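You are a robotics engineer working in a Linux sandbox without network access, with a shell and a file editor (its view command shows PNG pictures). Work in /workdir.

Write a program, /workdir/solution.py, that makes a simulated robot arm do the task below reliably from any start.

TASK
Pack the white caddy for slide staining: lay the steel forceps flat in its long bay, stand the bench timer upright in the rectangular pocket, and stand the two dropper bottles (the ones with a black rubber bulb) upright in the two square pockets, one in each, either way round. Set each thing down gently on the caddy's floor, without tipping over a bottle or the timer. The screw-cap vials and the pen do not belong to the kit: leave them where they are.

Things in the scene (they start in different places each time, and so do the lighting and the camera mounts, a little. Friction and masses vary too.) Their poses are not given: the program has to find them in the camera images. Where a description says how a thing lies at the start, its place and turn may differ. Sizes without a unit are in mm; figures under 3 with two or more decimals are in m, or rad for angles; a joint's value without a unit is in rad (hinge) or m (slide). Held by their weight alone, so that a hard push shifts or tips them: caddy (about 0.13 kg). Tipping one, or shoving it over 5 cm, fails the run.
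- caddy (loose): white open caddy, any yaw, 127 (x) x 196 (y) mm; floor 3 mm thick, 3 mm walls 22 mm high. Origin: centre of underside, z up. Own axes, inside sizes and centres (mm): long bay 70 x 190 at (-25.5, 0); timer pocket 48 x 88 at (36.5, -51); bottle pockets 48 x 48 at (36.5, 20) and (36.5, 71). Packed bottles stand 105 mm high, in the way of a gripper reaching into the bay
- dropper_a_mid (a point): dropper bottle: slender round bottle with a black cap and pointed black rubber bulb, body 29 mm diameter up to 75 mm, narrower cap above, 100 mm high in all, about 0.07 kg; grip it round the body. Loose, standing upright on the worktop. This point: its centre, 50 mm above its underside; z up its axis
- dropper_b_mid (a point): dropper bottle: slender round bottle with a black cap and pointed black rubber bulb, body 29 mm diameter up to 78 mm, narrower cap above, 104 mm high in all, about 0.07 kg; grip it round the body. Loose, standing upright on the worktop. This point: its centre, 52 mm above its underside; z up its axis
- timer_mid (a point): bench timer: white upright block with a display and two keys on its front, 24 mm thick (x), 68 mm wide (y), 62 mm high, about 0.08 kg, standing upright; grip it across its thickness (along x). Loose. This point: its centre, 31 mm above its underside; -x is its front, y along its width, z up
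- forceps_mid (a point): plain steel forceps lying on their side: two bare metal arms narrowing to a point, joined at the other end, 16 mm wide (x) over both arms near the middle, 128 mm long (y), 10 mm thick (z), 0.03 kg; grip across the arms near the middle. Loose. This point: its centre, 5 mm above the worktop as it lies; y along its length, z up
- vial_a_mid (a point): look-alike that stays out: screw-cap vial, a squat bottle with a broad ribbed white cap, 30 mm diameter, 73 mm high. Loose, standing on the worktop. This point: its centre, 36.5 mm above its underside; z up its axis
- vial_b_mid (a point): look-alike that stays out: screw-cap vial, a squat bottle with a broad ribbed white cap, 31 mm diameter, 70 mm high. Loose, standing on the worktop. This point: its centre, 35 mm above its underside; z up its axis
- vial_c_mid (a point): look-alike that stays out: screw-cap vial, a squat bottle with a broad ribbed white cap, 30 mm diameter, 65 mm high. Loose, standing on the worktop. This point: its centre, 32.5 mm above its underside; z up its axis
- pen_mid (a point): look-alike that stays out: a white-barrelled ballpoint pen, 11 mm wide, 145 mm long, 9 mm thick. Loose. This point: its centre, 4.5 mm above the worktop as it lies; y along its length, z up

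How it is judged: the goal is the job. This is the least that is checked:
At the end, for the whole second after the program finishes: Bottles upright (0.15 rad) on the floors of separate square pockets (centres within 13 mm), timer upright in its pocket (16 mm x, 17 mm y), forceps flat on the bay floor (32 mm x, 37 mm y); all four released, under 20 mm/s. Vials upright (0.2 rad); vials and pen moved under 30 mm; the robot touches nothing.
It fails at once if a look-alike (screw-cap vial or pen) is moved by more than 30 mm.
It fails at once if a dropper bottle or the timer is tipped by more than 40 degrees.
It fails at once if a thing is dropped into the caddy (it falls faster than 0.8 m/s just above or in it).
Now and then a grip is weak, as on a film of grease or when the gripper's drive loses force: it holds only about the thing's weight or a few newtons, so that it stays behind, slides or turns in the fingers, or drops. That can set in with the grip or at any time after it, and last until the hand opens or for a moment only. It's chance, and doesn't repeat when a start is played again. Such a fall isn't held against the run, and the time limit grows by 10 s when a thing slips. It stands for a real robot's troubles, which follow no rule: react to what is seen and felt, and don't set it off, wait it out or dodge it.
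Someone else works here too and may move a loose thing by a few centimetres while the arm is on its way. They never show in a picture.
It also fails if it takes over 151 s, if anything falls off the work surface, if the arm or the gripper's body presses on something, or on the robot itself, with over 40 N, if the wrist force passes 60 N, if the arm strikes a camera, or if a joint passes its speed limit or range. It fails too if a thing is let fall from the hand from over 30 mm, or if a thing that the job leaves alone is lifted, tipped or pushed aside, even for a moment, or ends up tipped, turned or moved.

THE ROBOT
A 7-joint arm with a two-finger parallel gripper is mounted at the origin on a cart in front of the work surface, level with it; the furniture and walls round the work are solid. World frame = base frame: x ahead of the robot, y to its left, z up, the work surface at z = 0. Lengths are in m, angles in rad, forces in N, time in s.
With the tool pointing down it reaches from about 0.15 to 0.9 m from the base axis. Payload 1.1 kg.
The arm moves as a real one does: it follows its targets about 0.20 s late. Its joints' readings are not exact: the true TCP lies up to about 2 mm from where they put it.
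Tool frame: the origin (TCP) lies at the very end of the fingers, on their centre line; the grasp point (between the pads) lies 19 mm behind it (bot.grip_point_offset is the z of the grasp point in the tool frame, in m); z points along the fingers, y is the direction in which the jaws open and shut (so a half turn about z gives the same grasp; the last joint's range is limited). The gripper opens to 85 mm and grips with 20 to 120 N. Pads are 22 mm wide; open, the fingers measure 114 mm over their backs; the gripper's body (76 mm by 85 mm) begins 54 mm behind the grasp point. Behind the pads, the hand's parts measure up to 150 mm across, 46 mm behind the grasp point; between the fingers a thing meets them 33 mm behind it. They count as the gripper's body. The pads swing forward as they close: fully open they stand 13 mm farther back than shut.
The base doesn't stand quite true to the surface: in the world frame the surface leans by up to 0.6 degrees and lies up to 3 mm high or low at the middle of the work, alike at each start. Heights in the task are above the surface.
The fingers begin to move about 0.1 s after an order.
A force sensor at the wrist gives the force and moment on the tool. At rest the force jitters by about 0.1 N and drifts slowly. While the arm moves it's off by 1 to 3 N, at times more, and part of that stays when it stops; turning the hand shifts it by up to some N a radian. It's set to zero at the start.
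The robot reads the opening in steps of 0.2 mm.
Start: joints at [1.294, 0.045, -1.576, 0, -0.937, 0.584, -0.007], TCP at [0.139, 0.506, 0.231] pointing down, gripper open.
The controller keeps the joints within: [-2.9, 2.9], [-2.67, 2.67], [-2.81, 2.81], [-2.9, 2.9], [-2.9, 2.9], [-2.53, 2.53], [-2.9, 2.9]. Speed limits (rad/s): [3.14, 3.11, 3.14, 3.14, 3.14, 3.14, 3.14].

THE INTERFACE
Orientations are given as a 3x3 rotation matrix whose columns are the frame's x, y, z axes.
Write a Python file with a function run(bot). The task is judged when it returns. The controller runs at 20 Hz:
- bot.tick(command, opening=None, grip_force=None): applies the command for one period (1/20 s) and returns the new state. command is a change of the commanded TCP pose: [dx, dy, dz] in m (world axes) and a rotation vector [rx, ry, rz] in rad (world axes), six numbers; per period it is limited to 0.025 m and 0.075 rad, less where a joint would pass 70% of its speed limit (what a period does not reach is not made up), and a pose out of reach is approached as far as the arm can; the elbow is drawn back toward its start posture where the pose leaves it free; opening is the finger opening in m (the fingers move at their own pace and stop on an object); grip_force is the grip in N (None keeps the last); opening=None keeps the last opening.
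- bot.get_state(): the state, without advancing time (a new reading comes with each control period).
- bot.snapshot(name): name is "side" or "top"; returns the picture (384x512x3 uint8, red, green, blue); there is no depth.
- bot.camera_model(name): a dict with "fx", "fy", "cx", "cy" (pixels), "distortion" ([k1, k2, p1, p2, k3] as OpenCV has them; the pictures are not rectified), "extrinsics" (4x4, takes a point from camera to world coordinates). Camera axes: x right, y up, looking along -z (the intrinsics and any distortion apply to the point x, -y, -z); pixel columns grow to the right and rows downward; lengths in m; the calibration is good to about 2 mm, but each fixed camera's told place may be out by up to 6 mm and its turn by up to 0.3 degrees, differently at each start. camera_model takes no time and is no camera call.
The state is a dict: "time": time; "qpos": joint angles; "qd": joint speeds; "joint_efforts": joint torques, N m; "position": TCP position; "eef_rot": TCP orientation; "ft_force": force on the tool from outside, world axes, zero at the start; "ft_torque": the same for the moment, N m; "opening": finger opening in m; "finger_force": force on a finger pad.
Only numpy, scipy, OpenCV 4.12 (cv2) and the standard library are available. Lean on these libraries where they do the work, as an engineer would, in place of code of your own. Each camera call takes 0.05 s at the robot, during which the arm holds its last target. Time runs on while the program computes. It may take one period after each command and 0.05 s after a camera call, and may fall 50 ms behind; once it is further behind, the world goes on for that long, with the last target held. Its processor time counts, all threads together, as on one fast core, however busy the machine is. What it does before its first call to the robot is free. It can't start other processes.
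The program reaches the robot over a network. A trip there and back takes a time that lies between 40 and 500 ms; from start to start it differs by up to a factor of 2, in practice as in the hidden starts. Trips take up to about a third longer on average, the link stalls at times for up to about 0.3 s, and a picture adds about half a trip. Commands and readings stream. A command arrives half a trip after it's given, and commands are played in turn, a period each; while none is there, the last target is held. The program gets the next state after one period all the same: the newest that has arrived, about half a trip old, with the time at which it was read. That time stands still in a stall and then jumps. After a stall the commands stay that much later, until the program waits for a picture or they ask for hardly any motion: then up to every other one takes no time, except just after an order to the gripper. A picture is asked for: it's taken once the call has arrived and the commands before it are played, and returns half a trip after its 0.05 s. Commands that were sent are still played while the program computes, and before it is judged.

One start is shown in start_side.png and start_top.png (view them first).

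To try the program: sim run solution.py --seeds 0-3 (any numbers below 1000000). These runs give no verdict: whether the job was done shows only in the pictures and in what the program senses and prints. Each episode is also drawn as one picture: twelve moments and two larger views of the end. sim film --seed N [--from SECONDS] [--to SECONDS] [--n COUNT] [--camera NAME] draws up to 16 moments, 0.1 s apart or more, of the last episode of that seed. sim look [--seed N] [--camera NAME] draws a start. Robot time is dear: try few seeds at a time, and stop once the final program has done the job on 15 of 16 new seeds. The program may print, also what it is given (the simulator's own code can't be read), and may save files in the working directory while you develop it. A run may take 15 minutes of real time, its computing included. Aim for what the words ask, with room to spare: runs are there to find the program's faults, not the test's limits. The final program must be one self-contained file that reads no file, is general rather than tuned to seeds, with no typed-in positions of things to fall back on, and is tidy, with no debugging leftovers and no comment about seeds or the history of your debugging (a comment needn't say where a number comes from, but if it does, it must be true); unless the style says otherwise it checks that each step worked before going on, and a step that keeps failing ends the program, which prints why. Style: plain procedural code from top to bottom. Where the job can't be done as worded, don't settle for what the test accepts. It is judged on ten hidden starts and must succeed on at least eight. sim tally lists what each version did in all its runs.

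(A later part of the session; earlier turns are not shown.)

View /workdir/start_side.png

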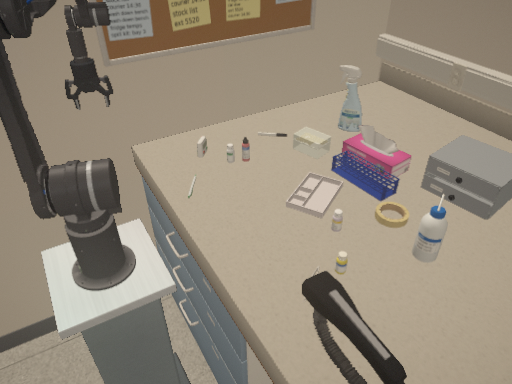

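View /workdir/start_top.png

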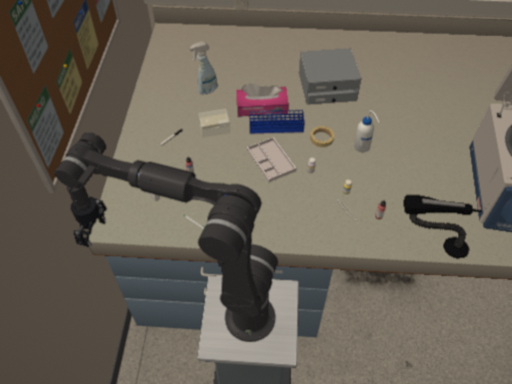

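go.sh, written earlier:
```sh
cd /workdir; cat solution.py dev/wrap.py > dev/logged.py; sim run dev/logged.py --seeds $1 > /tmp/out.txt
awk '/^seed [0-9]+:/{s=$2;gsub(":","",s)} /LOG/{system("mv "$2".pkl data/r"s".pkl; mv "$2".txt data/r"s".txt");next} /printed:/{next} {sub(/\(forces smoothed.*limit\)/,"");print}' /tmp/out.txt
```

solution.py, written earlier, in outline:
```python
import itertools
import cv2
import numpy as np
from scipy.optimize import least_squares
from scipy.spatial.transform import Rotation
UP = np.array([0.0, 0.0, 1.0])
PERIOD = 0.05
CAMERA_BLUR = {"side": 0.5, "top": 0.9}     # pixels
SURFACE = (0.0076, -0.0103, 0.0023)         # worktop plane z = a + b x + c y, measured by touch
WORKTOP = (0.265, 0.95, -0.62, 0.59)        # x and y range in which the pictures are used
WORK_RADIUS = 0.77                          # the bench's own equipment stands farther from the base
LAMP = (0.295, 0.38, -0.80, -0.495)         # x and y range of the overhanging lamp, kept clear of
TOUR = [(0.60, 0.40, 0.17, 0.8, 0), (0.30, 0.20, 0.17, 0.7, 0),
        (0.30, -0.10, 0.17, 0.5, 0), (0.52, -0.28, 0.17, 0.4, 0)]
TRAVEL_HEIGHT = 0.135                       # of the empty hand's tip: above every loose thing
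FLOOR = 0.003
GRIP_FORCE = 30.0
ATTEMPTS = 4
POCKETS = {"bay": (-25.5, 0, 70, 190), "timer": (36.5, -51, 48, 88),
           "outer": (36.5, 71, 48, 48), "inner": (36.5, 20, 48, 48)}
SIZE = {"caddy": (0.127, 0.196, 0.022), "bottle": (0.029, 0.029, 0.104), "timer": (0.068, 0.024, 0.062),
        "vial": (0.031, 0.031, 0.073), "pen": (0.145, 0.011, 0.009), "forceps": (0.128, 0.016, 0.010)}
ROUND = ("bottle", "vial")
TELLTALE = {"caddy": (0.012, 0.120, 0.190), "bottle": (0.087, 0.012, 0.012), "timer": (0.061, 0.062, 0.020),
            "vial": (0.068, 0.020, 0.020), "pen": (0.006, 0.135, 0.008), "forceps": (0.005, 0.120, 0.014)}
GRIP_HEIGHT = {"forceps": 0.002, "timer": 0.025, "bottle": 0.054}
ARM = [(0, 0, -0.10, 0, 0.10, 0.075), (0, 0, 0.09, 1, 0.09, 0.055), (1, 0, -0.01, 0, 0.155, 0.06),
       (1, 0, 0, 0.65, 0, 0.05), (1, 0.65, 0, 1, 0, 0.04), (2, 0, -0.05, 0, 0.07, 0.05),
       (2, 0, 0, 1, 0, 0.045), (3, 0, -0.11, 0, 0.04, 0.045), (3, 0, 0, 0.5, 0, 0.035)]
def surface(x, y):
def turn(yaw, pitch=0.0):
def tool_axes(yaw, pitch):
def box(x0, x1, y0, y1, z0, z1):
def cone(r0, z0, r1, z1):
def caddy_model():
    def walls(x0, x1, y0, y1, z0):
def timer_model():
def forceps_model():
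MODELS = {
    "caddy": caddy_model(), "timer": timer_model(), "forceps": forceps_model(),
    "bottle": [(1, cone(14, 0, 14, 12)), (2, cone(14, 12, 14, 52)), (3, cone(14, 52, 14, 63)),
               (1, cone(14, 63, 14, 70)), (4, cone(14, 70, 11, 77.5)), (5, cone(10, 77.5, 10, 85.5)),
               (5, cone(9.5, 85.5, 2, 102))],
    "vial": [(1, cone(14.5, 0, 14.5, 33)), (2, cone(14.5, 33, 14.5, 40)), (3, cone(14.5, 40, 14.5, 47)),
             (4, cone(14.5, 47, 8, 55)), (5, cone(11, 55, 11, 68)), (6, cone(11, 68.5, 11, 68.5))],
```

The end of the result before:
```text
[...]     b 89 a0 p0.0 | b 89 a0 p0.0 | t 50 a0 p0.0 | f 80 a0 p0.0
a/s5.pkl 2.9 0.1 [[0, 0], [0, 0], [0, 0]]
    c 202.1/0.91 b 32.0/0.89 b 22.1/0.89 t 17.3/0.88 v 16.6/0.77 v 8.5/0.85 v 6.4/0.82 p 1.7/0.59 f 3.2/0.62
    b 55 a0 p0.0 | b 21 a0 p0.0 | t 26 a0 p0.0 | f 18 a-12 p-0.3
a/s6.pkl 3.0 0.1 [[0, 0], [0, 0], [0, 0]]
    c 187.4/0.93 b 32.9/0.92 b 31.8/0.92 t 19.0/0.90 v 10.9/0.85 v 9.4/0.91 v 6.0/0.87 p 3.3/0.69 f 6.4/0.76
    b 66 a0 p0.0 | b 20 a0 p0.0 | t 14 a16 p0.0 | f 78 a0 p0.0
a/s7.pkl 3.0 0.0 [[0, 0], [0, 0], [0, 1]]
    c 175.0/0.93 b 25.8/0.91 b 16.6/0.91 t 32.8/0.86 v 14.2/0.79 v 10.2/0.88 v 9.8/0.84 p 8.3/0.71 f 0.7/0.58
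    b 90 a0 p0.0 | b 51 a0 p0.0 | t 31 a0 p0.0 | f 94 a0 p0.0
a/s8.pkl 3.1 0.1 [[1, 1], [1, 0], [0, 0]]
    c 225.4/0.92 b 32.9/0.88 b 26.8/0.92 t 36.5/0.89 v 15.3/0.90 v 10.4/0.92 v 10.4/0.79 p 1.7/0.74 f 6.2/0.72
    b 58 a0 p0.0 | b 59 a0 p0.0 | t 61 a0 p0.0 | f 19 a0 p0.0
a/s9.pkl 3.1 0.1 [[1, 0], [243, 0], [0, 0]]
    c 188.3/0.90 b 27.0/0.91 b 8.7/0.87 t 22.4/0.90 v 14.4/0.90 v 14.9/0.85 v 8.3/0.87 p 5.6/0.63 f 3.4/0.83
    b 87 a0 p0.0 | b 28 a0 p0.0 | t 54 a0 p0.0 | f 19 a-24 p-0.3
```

```bash
cd /workdir; bash dev/go.sh 0-2; cat data/r0.txt data/r1.txt
```

```text
seed 0: ran (18.82 s, 3.02 s of it while the program computed)
  peaks : {'wrist_N': 1.0, 'joint_speed': 0.51}
    16.7 The fingers closed to 9 mm, which is not the forceps.
    17.4 Stopped: pick.
seed 1: ran (87.23 s, 4.46 s of it while the program computed)
  peaks : {'wrist_N': 8.51, 'joint_speed': 0.35}
    85.8 The caddy is packed.
seed 2: ran (78.31 s, 5.05 s of it while the program computed)
  peaks : {'wrist_N': 11.37, 'joint_speed': 0.54}; upsets: ['dropper_a was moved 19 mm at 3.9 s']
    76.9 The caddy is packed.
seed 0 drawn, picture: /workdir/pics/film_27_0.png
seed 1 drawn, picture: /workdir/pics/film_27_1.png
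seed 2 drawn, picture: /workdir/pics/film_27_2.png
3 run
   9.4 survey 
  12.0 identify 
        {kind=caddy pose=(0.6511 -0.083 3.246) gain=158.7 share=0.8734}
        {kind=bottle pose=(0.4624 0.3376 0) gain=30.3 share=0.8915}
        {kind=bottle pose=(0.5255 -0.142 0) gain=22.73 share=0.8656}
        {kind=timer pose=(0.5473 -0.4182 -0.0172) gain=25.59 share=0.8364}
        {kind=vial pose=(0.4172 -0.342 0) gain=16.83 share=0.8939}
        {kind=vial pose=(0.6412 0.23 0) gain=11.67 share=0.7836}
        {kind=vial pose=(0.5671 0.3683 0) gain=9.842 share=0.8339}
        {kind=pen pose=(0.3929 0.2654 1.733) gain=3.735 share=0.6483}
        {kind=forceps pose=(0.3674 -0.3235 0.9857) gain=1.912 share=0.4956}
  12.0 plan_pick forceps(7.01 0.0188 (0.3542 -0.3435 0.0084 0.9857 -0.3) 0.042 {along=-0.024 pitch=-0.3 height=0.0053})
  12.0 plan_pick forceps(7.01 0.0188 (0.3542 -0.3435 0.0084 0.9857 -0.3) 0.042 {along=-0.024 pitch=-0.3 height=0.0053})
  16.7 set_fingers (0 0.0094 28.03)
  16.7 >>> The fingers closed to 9 mm, which is not the forceps.
  17.4 set_fingers (0.042 0.042 0)
  17.4 >>> Stopped: pick.
  20.0 survey 
  22.7 identify 
        {kind=caddy pose=(0.5015 0.1152 2.818) gain=149 share=0.9085}
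        {kind=bottle pose=(0.6911 -0.1488 0) gain=27.09 share=0.8432}
        {kind=bottle pose=(0.6286 0.1538 0) gain=25.38 share=0.8512}
        {kind=timer pose=(0.5146 -0.4795 1.781) gain=27.06 share=0.881}
        {kind=vial pose=(0.5423 0.2949 0) gain=9.504 share=0.8539}
        {kind=vial pose=(0.5485 -0.3612 0) gain=10.91 share=0.7187}
        {kind=vial pose=(0.4431 0.413 0) gain=9.502 share=0.732}
        {kind=pen pose=(0.3893 0.2797 1.7) gain=4.841 share=0.6985}
        {kind=forceps pose=(0.5089 -0.1558 0.739) gain=2.716 share=0.6535}
  22.7 plan_pick forceps(0.1673 0.1226 (0.5089 -0.1558 0.004 0.739 0) 0.042 {along=0 pitch=0 height=0.002})
  22.7 plan_pick forceps(0.1673 0.1226 (0.5089 -0.1558 0.004 0.739 0) 0.042 {along=0 pitch=0 height=0.002})
  27.8 set_fingers (0 0.0138 31.64)
  29.0 measure_grip {along=0 pitch=-0.0712 height=0.008 width=0.0138 gain=1.312 share=0.7113}
  29.0 plan_place (0.3555 0.0527 bay (-0.0255 0 -1.571))
  31.6 measure_grip {along=0 pitch=-0 height=0.002 width=0.0138 gain=1.036 share=0.7558}
  34.6 touch_down (True 0.0083 0.0049)
  35.0 set_fingers (0.0258 0.0258 0)
  37.0 refined (forceps (0.6576 0.5323 0.539) 1.87 0.6873)
  37.0 plan_pick timer(1.825 0.0688 (0.5146 -0.4795 0.0262 -1.361 0) 0.05 {along=0 pitch=0 height=0.025})
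  37.0 plan_pick timer(1.825 0.0688 (0.5146 -0.4795 0.0262 -1.361 0) 0.05 {along=0 pitch=0 height=0.025})
  41.8 disturbed (caddy)
  44.1 disturbed (caddy)
  44.7 set_fingers (0 0.0208 32.48)
  45.9 measure_grip {along=0 pitch=0.0257 height=0.0304 width=0.0208 gain=4.64 share=0.8662}
  45.9 plan_place (0.3737 0.026 timer (0.0365 -0.051 1.571))
  50.5 measure_grip {along=0 pitch=0.1206 height=0.0284 width=0.0208 gain=1.813 share=0.7409}
  53.3 touch_down (True 0.0327 0.0056)
  53.8 set_fingers (0.0328 0.0328 0)
  55.7 refined (timer (-0.4008 -0.7748 1.404) 9.189 0.805)
  55.7 plan_pick bottle(0.0435 0.4275 (0.6911 -0.1488 0.0541 -1.833 0) 0.055 {along=0 pitch=0 height=0.054})
  55.7 plan_pick bottle(0.0435 0.4275 (0.6911 -0.1488 0.0541 -1.833 0) 0.055 {along=0 pitch=0 height=0.054})
  61.2 set_fingers (0 0.0281 29.64)
  62.3 measure_grip {along=0 pitch=-0.0126 height=0.0536 width=0.0281 gain=9.302 share=0.854}
  62.3 plan_place (0.0435 0.0499 outer (0.0365 0.071 1.571))
  65.1 measure_grip {along=0 pitch=-0.0401 height=0.0551 width=0.0281 gain=9.179 share=0.8017}
  68.0 touch_down (True 0.0611 0.005)
  68.5 set_fingers (0.0401 0.0401 0)
  70.0 refined (bottle (-0.4973 -0.9873 -250.1) 15.21 0.7567)
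  70.0 plan_pick bottle(0.0435 0.0383 (0.6286 0.1538 0.0555 -1.833 0) 0.055 {along=0 pitch=0 height=0.054})
  70.0 plan_pick bottle(0.0435 0.0383 (0.6286 0.1538 0.0555 -1.833 0) 0.055 {along=0 pitch=0 height=0.054})
  73.1 disturbed (caddy)
  75.7 disturbed (caddy)
  76.2 set_fingers (0 0.0283 30.1)
  77.3 measure_grip {along=0 pitch=-0.0165 height=0.0558 width=0.0283 gain=4.007 share=0.6345}
  77.3 plan_place (0.0435 0.0253 inner (0.0365 0.02 1.571))
  80.8 measure_grip {along=0 pitch=-0.1199 height=0.0511 width=0.0283 gain=3.456 share=0.5367}
  83.8 touch_down (True 0.061 0.0049)
  84.2 set_fingers (0.0403 0.0402 0)
  85.8 refined (bottle (-0.0671 0.498 -250.1) 7.884 0.654)
  85.8 >>> The caddy is packed.
```

View /workdir/pics/film_27_1.png

```bash
cd /workdir; cat data/r2.txt; python3 - <<'E'
import pickle,sys,numpy as np
sys.path.insert(0,'.');import solution as S,cv2
D=pickle.load(open('data/r1.pkl','rb'))
print([round(i[2]['time'],1) for i in D['img']])
for s in D['log']:
    if 66.3<s['time']<68.6 or 26.6<s['time']<28.6: print(round(s['time'],2),(s['position']*1000).round(1),s['ft_force'].round(1),round(s['opening']*1000,1),round(s['finger_force'],1))
E
```

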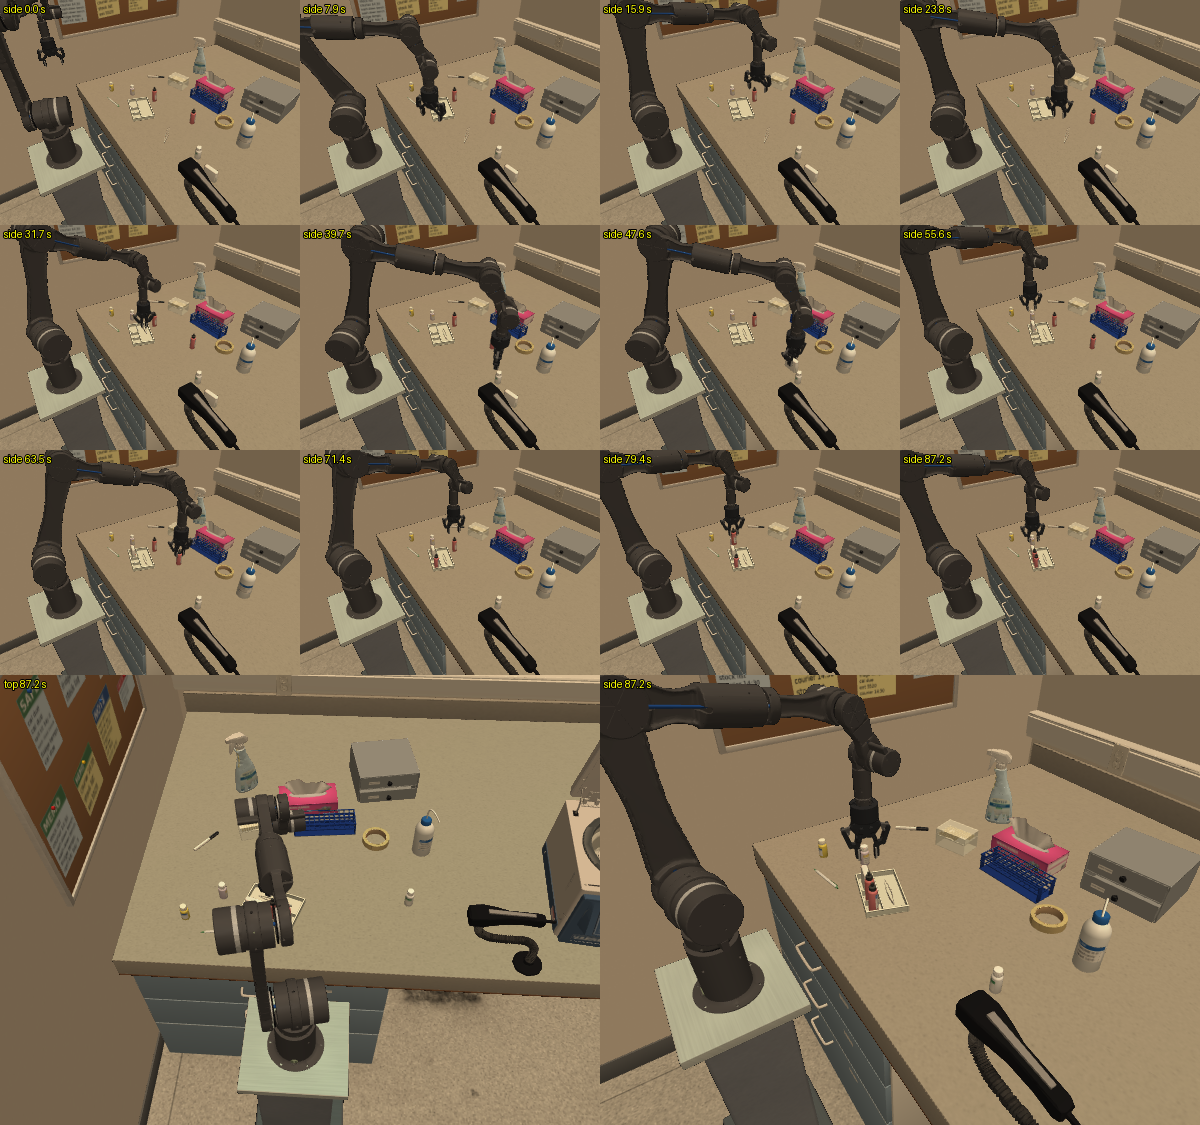

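```text
  12.6 survey 
  15.2 identify 
        {kind=caddy pose=(0.4547 -0.0278 3.719) gain=196.8 share=0.9083}
        {kind=bottle pose=(0.3557 0.2813 0) gain=29.18 share=0.8665}
        {kind=bottle pose=(0.5642 0.4304 0) gain=22 share=0.8797}
        {kind=timer pose=(0.5645 0.1408 2.996) gain=25.67 share=0.8602}
        {kind=vial pose=(0.577 -0.3202 0) gain=15.6 share=0.8007}
        {kind=vial pose=(0.4342 -0.3485 0) gain=12.37 share=0.8436}
        {kind=vial pose=(0.6476 -0.2081 0) gain=11.34 share=0.7591}
        {kind=pen pose=(0.4169 0.2374 1.218) gain=3.255 share=0.6182}
        {kind=forceps pose=(0.4953 -0.2599 -0.0388) gain=4.243 share=0.6314}
  15.2 plan_pick forceps(0.5872 0.0362 (0.4953 -0.2599 0.0039 -0.0388 0) 0.042 {along=0 pitch=0 height=0.002})
  15.2 plan_pick forceps(0.5872 0.0362 (0.4953 -0.2599 0.0039 -0.0388 0) 0.042 {along=0 pitch=0 height=0.002})
  21.6 set_fingers (0 0.0138 31.57)
  22.6 measure_grip {along=0 pitch=0.0355 height=0.0031 width=0.0138 gain=0.7961 share=0.5297}
  22.6 plan_place (0.6686 0.1023 bay (-0.0255 0 1.571))
  25.5 measure_grip {along=0 pitch=0.0233 height=0.0048 width=0.0138 gain=1.235 share=0.6011}
  28.4 touch_down (True 0.0087 0.0051)
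  28.8 set_fingers (0.0258 0.0258 0)
  30.9 refined (forceps (0.1536 0.5086 -0.3214) 11.15 0.7972)
  30.9 plan_pick timer(0.5939 0.0725 (0.5645 0.1408 0.0271 -0.1455 0) 0.05 {along=0 pitch=0 height=0.025})
  30.9 plan_pick timer(0.5939 0.0725 (0.5645 0.1408 0.0271 -0.1455 0) 0.05 {along=0 pitch=0 height=0.025})
  33.4 disturbed (caddy)
  36.3 set_fingers (0 0.021 32.38)
  37.4 measure_grip {along=0 pitch=-0.013 height=0.0259 width=0.021 gain=2.977 share=0.8423}
  37.4 plan_place (0.5939 0.0262 timer (0.0365 -0.051 1.571))
  40.1 measure_grip {along=0 pitch=-0.0076 height=0.03 width=0.021 gain=6.53 share=0.8257}
  43.1 touch_down (True 0.0324 0.0049)
  43.5 set_fingers (0.033 0.0329 0)
  45.4 refined (timer (0.9198 -0.6954 -0.1385) 24.01 0.8456)
  45.4 plan_pick bottle(0.0373 0.0532 (0.3557 0.2813 0.0586 -1.047 0) 0.055 {along=0 pitch=0 height=0.054})
  45.4 plan_pick bottle(0.0373 0.0532 (0.3557 0.2813 0.0586 -1.047 0) 0.055 {along=0 pitch=0 height=0.054})
  50.0 disturbed (caddy)
  50.6 set_fingers (0 0.0281 29.59)
  51.5 measure_grip {along=0 pitch=-0.0164 height=0.0659 width=0.0281 gain=6.699 share=0.8998}
  51.5 plan_place (0.0373 0.0491 outer (0.0365 0.071 1.571))
  54.9 measure_grip {along=0 pitch=-0.0302 height=0.0536 width=0.0281 gain=11.24 share=0.8608}
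  54.9 disturbed (caddy)
  58.4 touch_down (True 0.0603 0.0047)
  58.8 set_fingers (0.0401 0.0401 0)
  60.2 refined (bottle (-0.7031 0.2335 -301.5) 39.53 0.8483)
  60.2 plan_pick bottle(0.0373 0.1063 (0.5642 0.4304 0.0568 -1.047 0) 0.055 {along=0 pitch=0 height=0.054})
  60.2 plan_pick bottle(0.0373 0.1063 (0.5642 0.4304 0.0568 -1.047 0) 0.055 {along=0 pitch=0 height=0.054})
  63.8 disturbed (caddy)
  66.9 set_fingers (0 0.0283 30.21)
  67.9 measure_grip {along=0 pitch=-0.0198 height=0.053 width=0.0283 gain=3.411 share=0.8636}
  67.9 plan_place (0.0373 0.0253 inner (0.0365 0.02 1.571))
  72.1 measure_grip {along=0 pitch=-0.0214 height=0.0546 width=0.0283 gain=8.526 share=0.9063}
  75.0 touch_down (True 0.0609 0.0049)
  75.5 set_fingers (0.0403 0.0402 0)
  76.9 refined (bottle (0.1407 0.8031 -301.5) 38.8 0.8869)
  76.9 >>> The caddy is packed.
[0.1, 0.3, 2.8, 3.0, 5.0, 5.2, 7.2, 7.4, 9.2, 9.4, 12.0, 12.1, 14.2, 14.3, 17.4, 17.6, 19.5, 19.7, 25.3, 25.5, 27.1, 27.3, 28.7, 28.9, 31.5, 31.6, 36.8, 37.0, 41.6, 41.8, 44.0, 44.1, 45.7, 45.8, 50.3, 50.5, 55.5, 55.6, 58.4, 58.5, 60.5, 60.6, 62.1, 62.3, 64.9, 65.1, 69.8, 70.0, 72.9, 73.1, 75.5, 75.7, 77.2, 77.3, 80.6, 80.7, 85.7, 85.8]
26.63 [ 508.7 -155.3    9. ] [-0.4 -0.3 -0. ] 42.0 0.0
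26.68 [ 508.7 -155.3    7.3] [-0.6 -0.1  0.2] 42.0 0.0
26.73 [ 508.7 -155.3    6.2] [-0.9 -0.3  0.4] 42.0 0.0
26.77 [ 508.8 -155.3    5.8] [-0.5 -0.4  0.5] 42.0 0.0
26.8 [ 508.9 -155.3    5.5] [-0.8 -0.4  0.3] 42.0 0.0
26.8 [ 508.9 -155.3    5.5] [-0.8 -0.4  0.3] 42.0 0.0
27.34 [ 509.1 -155.4    4.8] [-0.2 -0.   0.2] 42.0 0.0
27.4 [ 509.1 -155.4    4.7] [-0.2 -0.1  0.1] 42.0 0.0
27.45 [ 509.1 -155.4    4.7] [-0.2 -0.  -0.3] 42.0 0.0
27.48 [ 509.1 -155.4    4.7] [-0.2 -0.1  0. ] 41.5 0.0
27.54 [ 509.1 -155.4    4.7] [ 0.  -0.1 -0.1] 33.7 0.0
27.6 [ 509.1 -155.4    4.7] [-0.2 -0.2 -0. ] 25.0 0.0
27.65 [ 509.1 -155.4    4.7] [-0.4 -0.2 -0.3] 17.5 0.0
27.7 [ 509.1 -155.4    4.7] [-0.4 -0.6  3.5] 13.8 31.7
27.74 [ 509.1 -155.4    4.7] [-0.6 -1.   3.8] 13.8 31.7
27.79 [ 509.1 -155.4    4.7] [-0.4 -0.9  3.5] 13.8 31.6
27.84 [ 509.1 -155.4    4.7] [-0.6 -0.9  3.4] 13.8 31.6
27.89 [ 509.1 -155.4    4.7] [-0.6 -0.8  3.6] 13.8 31.6
27.95 [ 509.1 -155.4    4.7] [-0.7 -0.9  3.2] 13.8 31.6
28.0 [ 509.1 -155.4    4.7] [-0.7 -1.   3.6] 13.8 31.6
28.04 [ 509.1 -155.4    4.7] [-0.6 -0.8  3.4] 13.8 31.6
28.09 [ 509.1 -155.4    4.7] [-0.7 -0.9  3.5] 13.8 31.6
28.14 [ 509.1 -155.4    4.7] [-0.5 -1.1  3.5] 13.8 31.6
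28.19 [ 509.1 -155.3    4.8] [ 0.1 -0.2  0.3] 13.8 31.3
28.23 [ 508.6 -155.2    5.4] [ 0.2 -0.4 -0.4] 13.8 31.3
28.29 [ 507.2 -154.8    7.1] [-0.1 -0.7 -0.2] 13.8 31.3
28.35 [ 506.5 -154.5    9.3] [ 0.  -0.3 -0.6] 13.8 31.3
28.35 [ 506.5 -154.5    9.3] [ 0.  -0.3 -0.6] 13.8 31.3
28.45 [ 507.6 -154.8   13. ] [-0.1 -0.4 -0.2] 13.8 31.3
28.49 [ 508. -155.   14.] [ 0.5 -0.3  0.3] 13.8 31.3
28.54 [ 508.4 -155.1   14.9] [-0.  -0.9  0.1] 13.8 31.3
66.31 [444.4  59.9  74.6] [-0.5  1.2  0.1] 28.1 29.6
66.36 [444.4  59.9  72.4] [-0.6  0.9  0.1] 28.1 29.6
66.42 [444.3  59.9  70.2] [-0.5  1.4 -0. ] 28.1 29.6
66.46 [444.3  59.9  68.7] [-0.3  1.5 -0.1] 28.1 29.6
66.52 [444.3  59.9  67. ] [-0.3  0.9 -0.2] 28.1 29.6
66.57 [444.3  59.9  65.9] [-1.1  1.3  0.1] 28.1 29.6
66.61 [444.3  59.9  65.2] [-1.1  1.4  0. ] 28.1 29.6
66.67 [444.3  59.9  64.6] [-0.7  1.  -0.4] 28.1 29.6
66.71 [444.4  59.9  64.4] [-1.   1.4 -0.4] 28.1 29.6
66.76 [444.5  59.9  64.2] [-0.9  1.6 -0.3] 28.1 29.6
66.81 [444.5  59.9  64.1] [-1.1  1.5 -0.6] 28.1 29.6
66.86 [444.6  59.9  64.1] [-0.9  1.4 -0.4] 28.1 29.6
66.92 [444.6  59.9  64. ] [-1.1  1.  -0.6] 28.1 29.6
66.96 [444.6  59.8  64. ] [-1.1  1.  -0.4] 28.1 29.6
67.01 [444.6  59.8  64. ] [-1.1  1.3 -0.4] 28.1 29.6
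67.05 [444.6  59.8  64. ] [-1.1  1.  -0.5] 28.1 29.6
67.11 [444.6  59.8  63.9] [-0.8  1.4 -0.6] 28.1 29.6
67.17 [444.6  59.8  63.9] [-1.   1.3 -0.4] 28.1 29.6
67.2 [444.6  59.8  63.9] [-0.9  1.5 -0.4] 28.1 29.6
67.26 [444.6  59.8  63.7] [-0.9  1.1 -0.4] 28.1 29.6
67.32 [444.6  59.8  63.6] [-1.1  1.2 -0.4] 28.1 29.6
67.37 [444.5  59.8  63.4] [-0.8  1.  -0.7] 28.1 29.6
67.42 [444.4  59.7  63.2] [-1.1  1.  -0.2] 28.1 29.6
67.47 [444.4  59.7  63. ] [-0.7  1.2 -0.4] 28.1 29.6
67.51 [444.3  59.7  62.8] [-0.7  1.4 -0.4] 28.1 29.6
67.56 [444.4  59.7  62.6] [-0.9  1.4 -0.6] 28.1 29.6
67.6 [444.4  59.7  62.4] [-1.2  1.3 -0.4] 28.1 29.6
67.67 [444.4  59.7  62.2] [-1.   0.9 -0.3] 28.1 29.6
67.72 [444.5  59.7  62. ] [-0.8  1.4 -0.4] 28.1 29.6
67.76 [444.5  59.7  61.8] [-1.   1.5 -0.3] 28.1 29.6
67.82 [444.5  59.7  61.6] [-0.8  1.3 -0.6] 28.1 29.6
67.86 [444.5  59.7  61.4] [-0.7  0.9 -0.2] 28.1 29.6
67.91 [444.5  59.7  61.2] [-0.7  1.1  0. ] 28.1 29.6
67.96 [444.5  59.8  61.1] [-1.3  1.3  3.5] 28.1 29.8
68.02 [444.5  59.8  61.1] [-1.8  1.4  4.6] 28.1 29.9
68.07 [444.6  59.8  61.1] [-1.8  1.4  6.4] 28.1 30.1
68.11 [444.6  59.8  61.1] [-2.2  1.3  8.4] 28.1 30.3
68.16 [444.6  59.8  61. ] [-2.4  1.3  8.6] 28.1 30.3
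68.21 [444.6  59.8  61. ] [-2.4  1.1  9. ] 28.1 30.3
68.25 [444.6  59.8  61. ] [-0.4  1.4  0.6] 32.9 0.0
68.31 [444.6  59.9  61. ] [-0.6  1.3  0.4] 39.8 0.0
68.35 [444.6  59.9  61. ] [-0.7  1.4  0.3] 40.1 0.0
68.41 [444.6  60.   61. ] [-0.8  1.5  0.3] 40.1 0.0
68.46 [444.6  60.   61. ] [-0.8  1.3  0.1] 40.1 0.0
68.52 [444.6  60.   61. ] [-0.7  1.3  0.5] 40.1 0.0
68.56 [444.6  60.   61. ] [-1.1  1.3  0.4] 40.1 0.0
```

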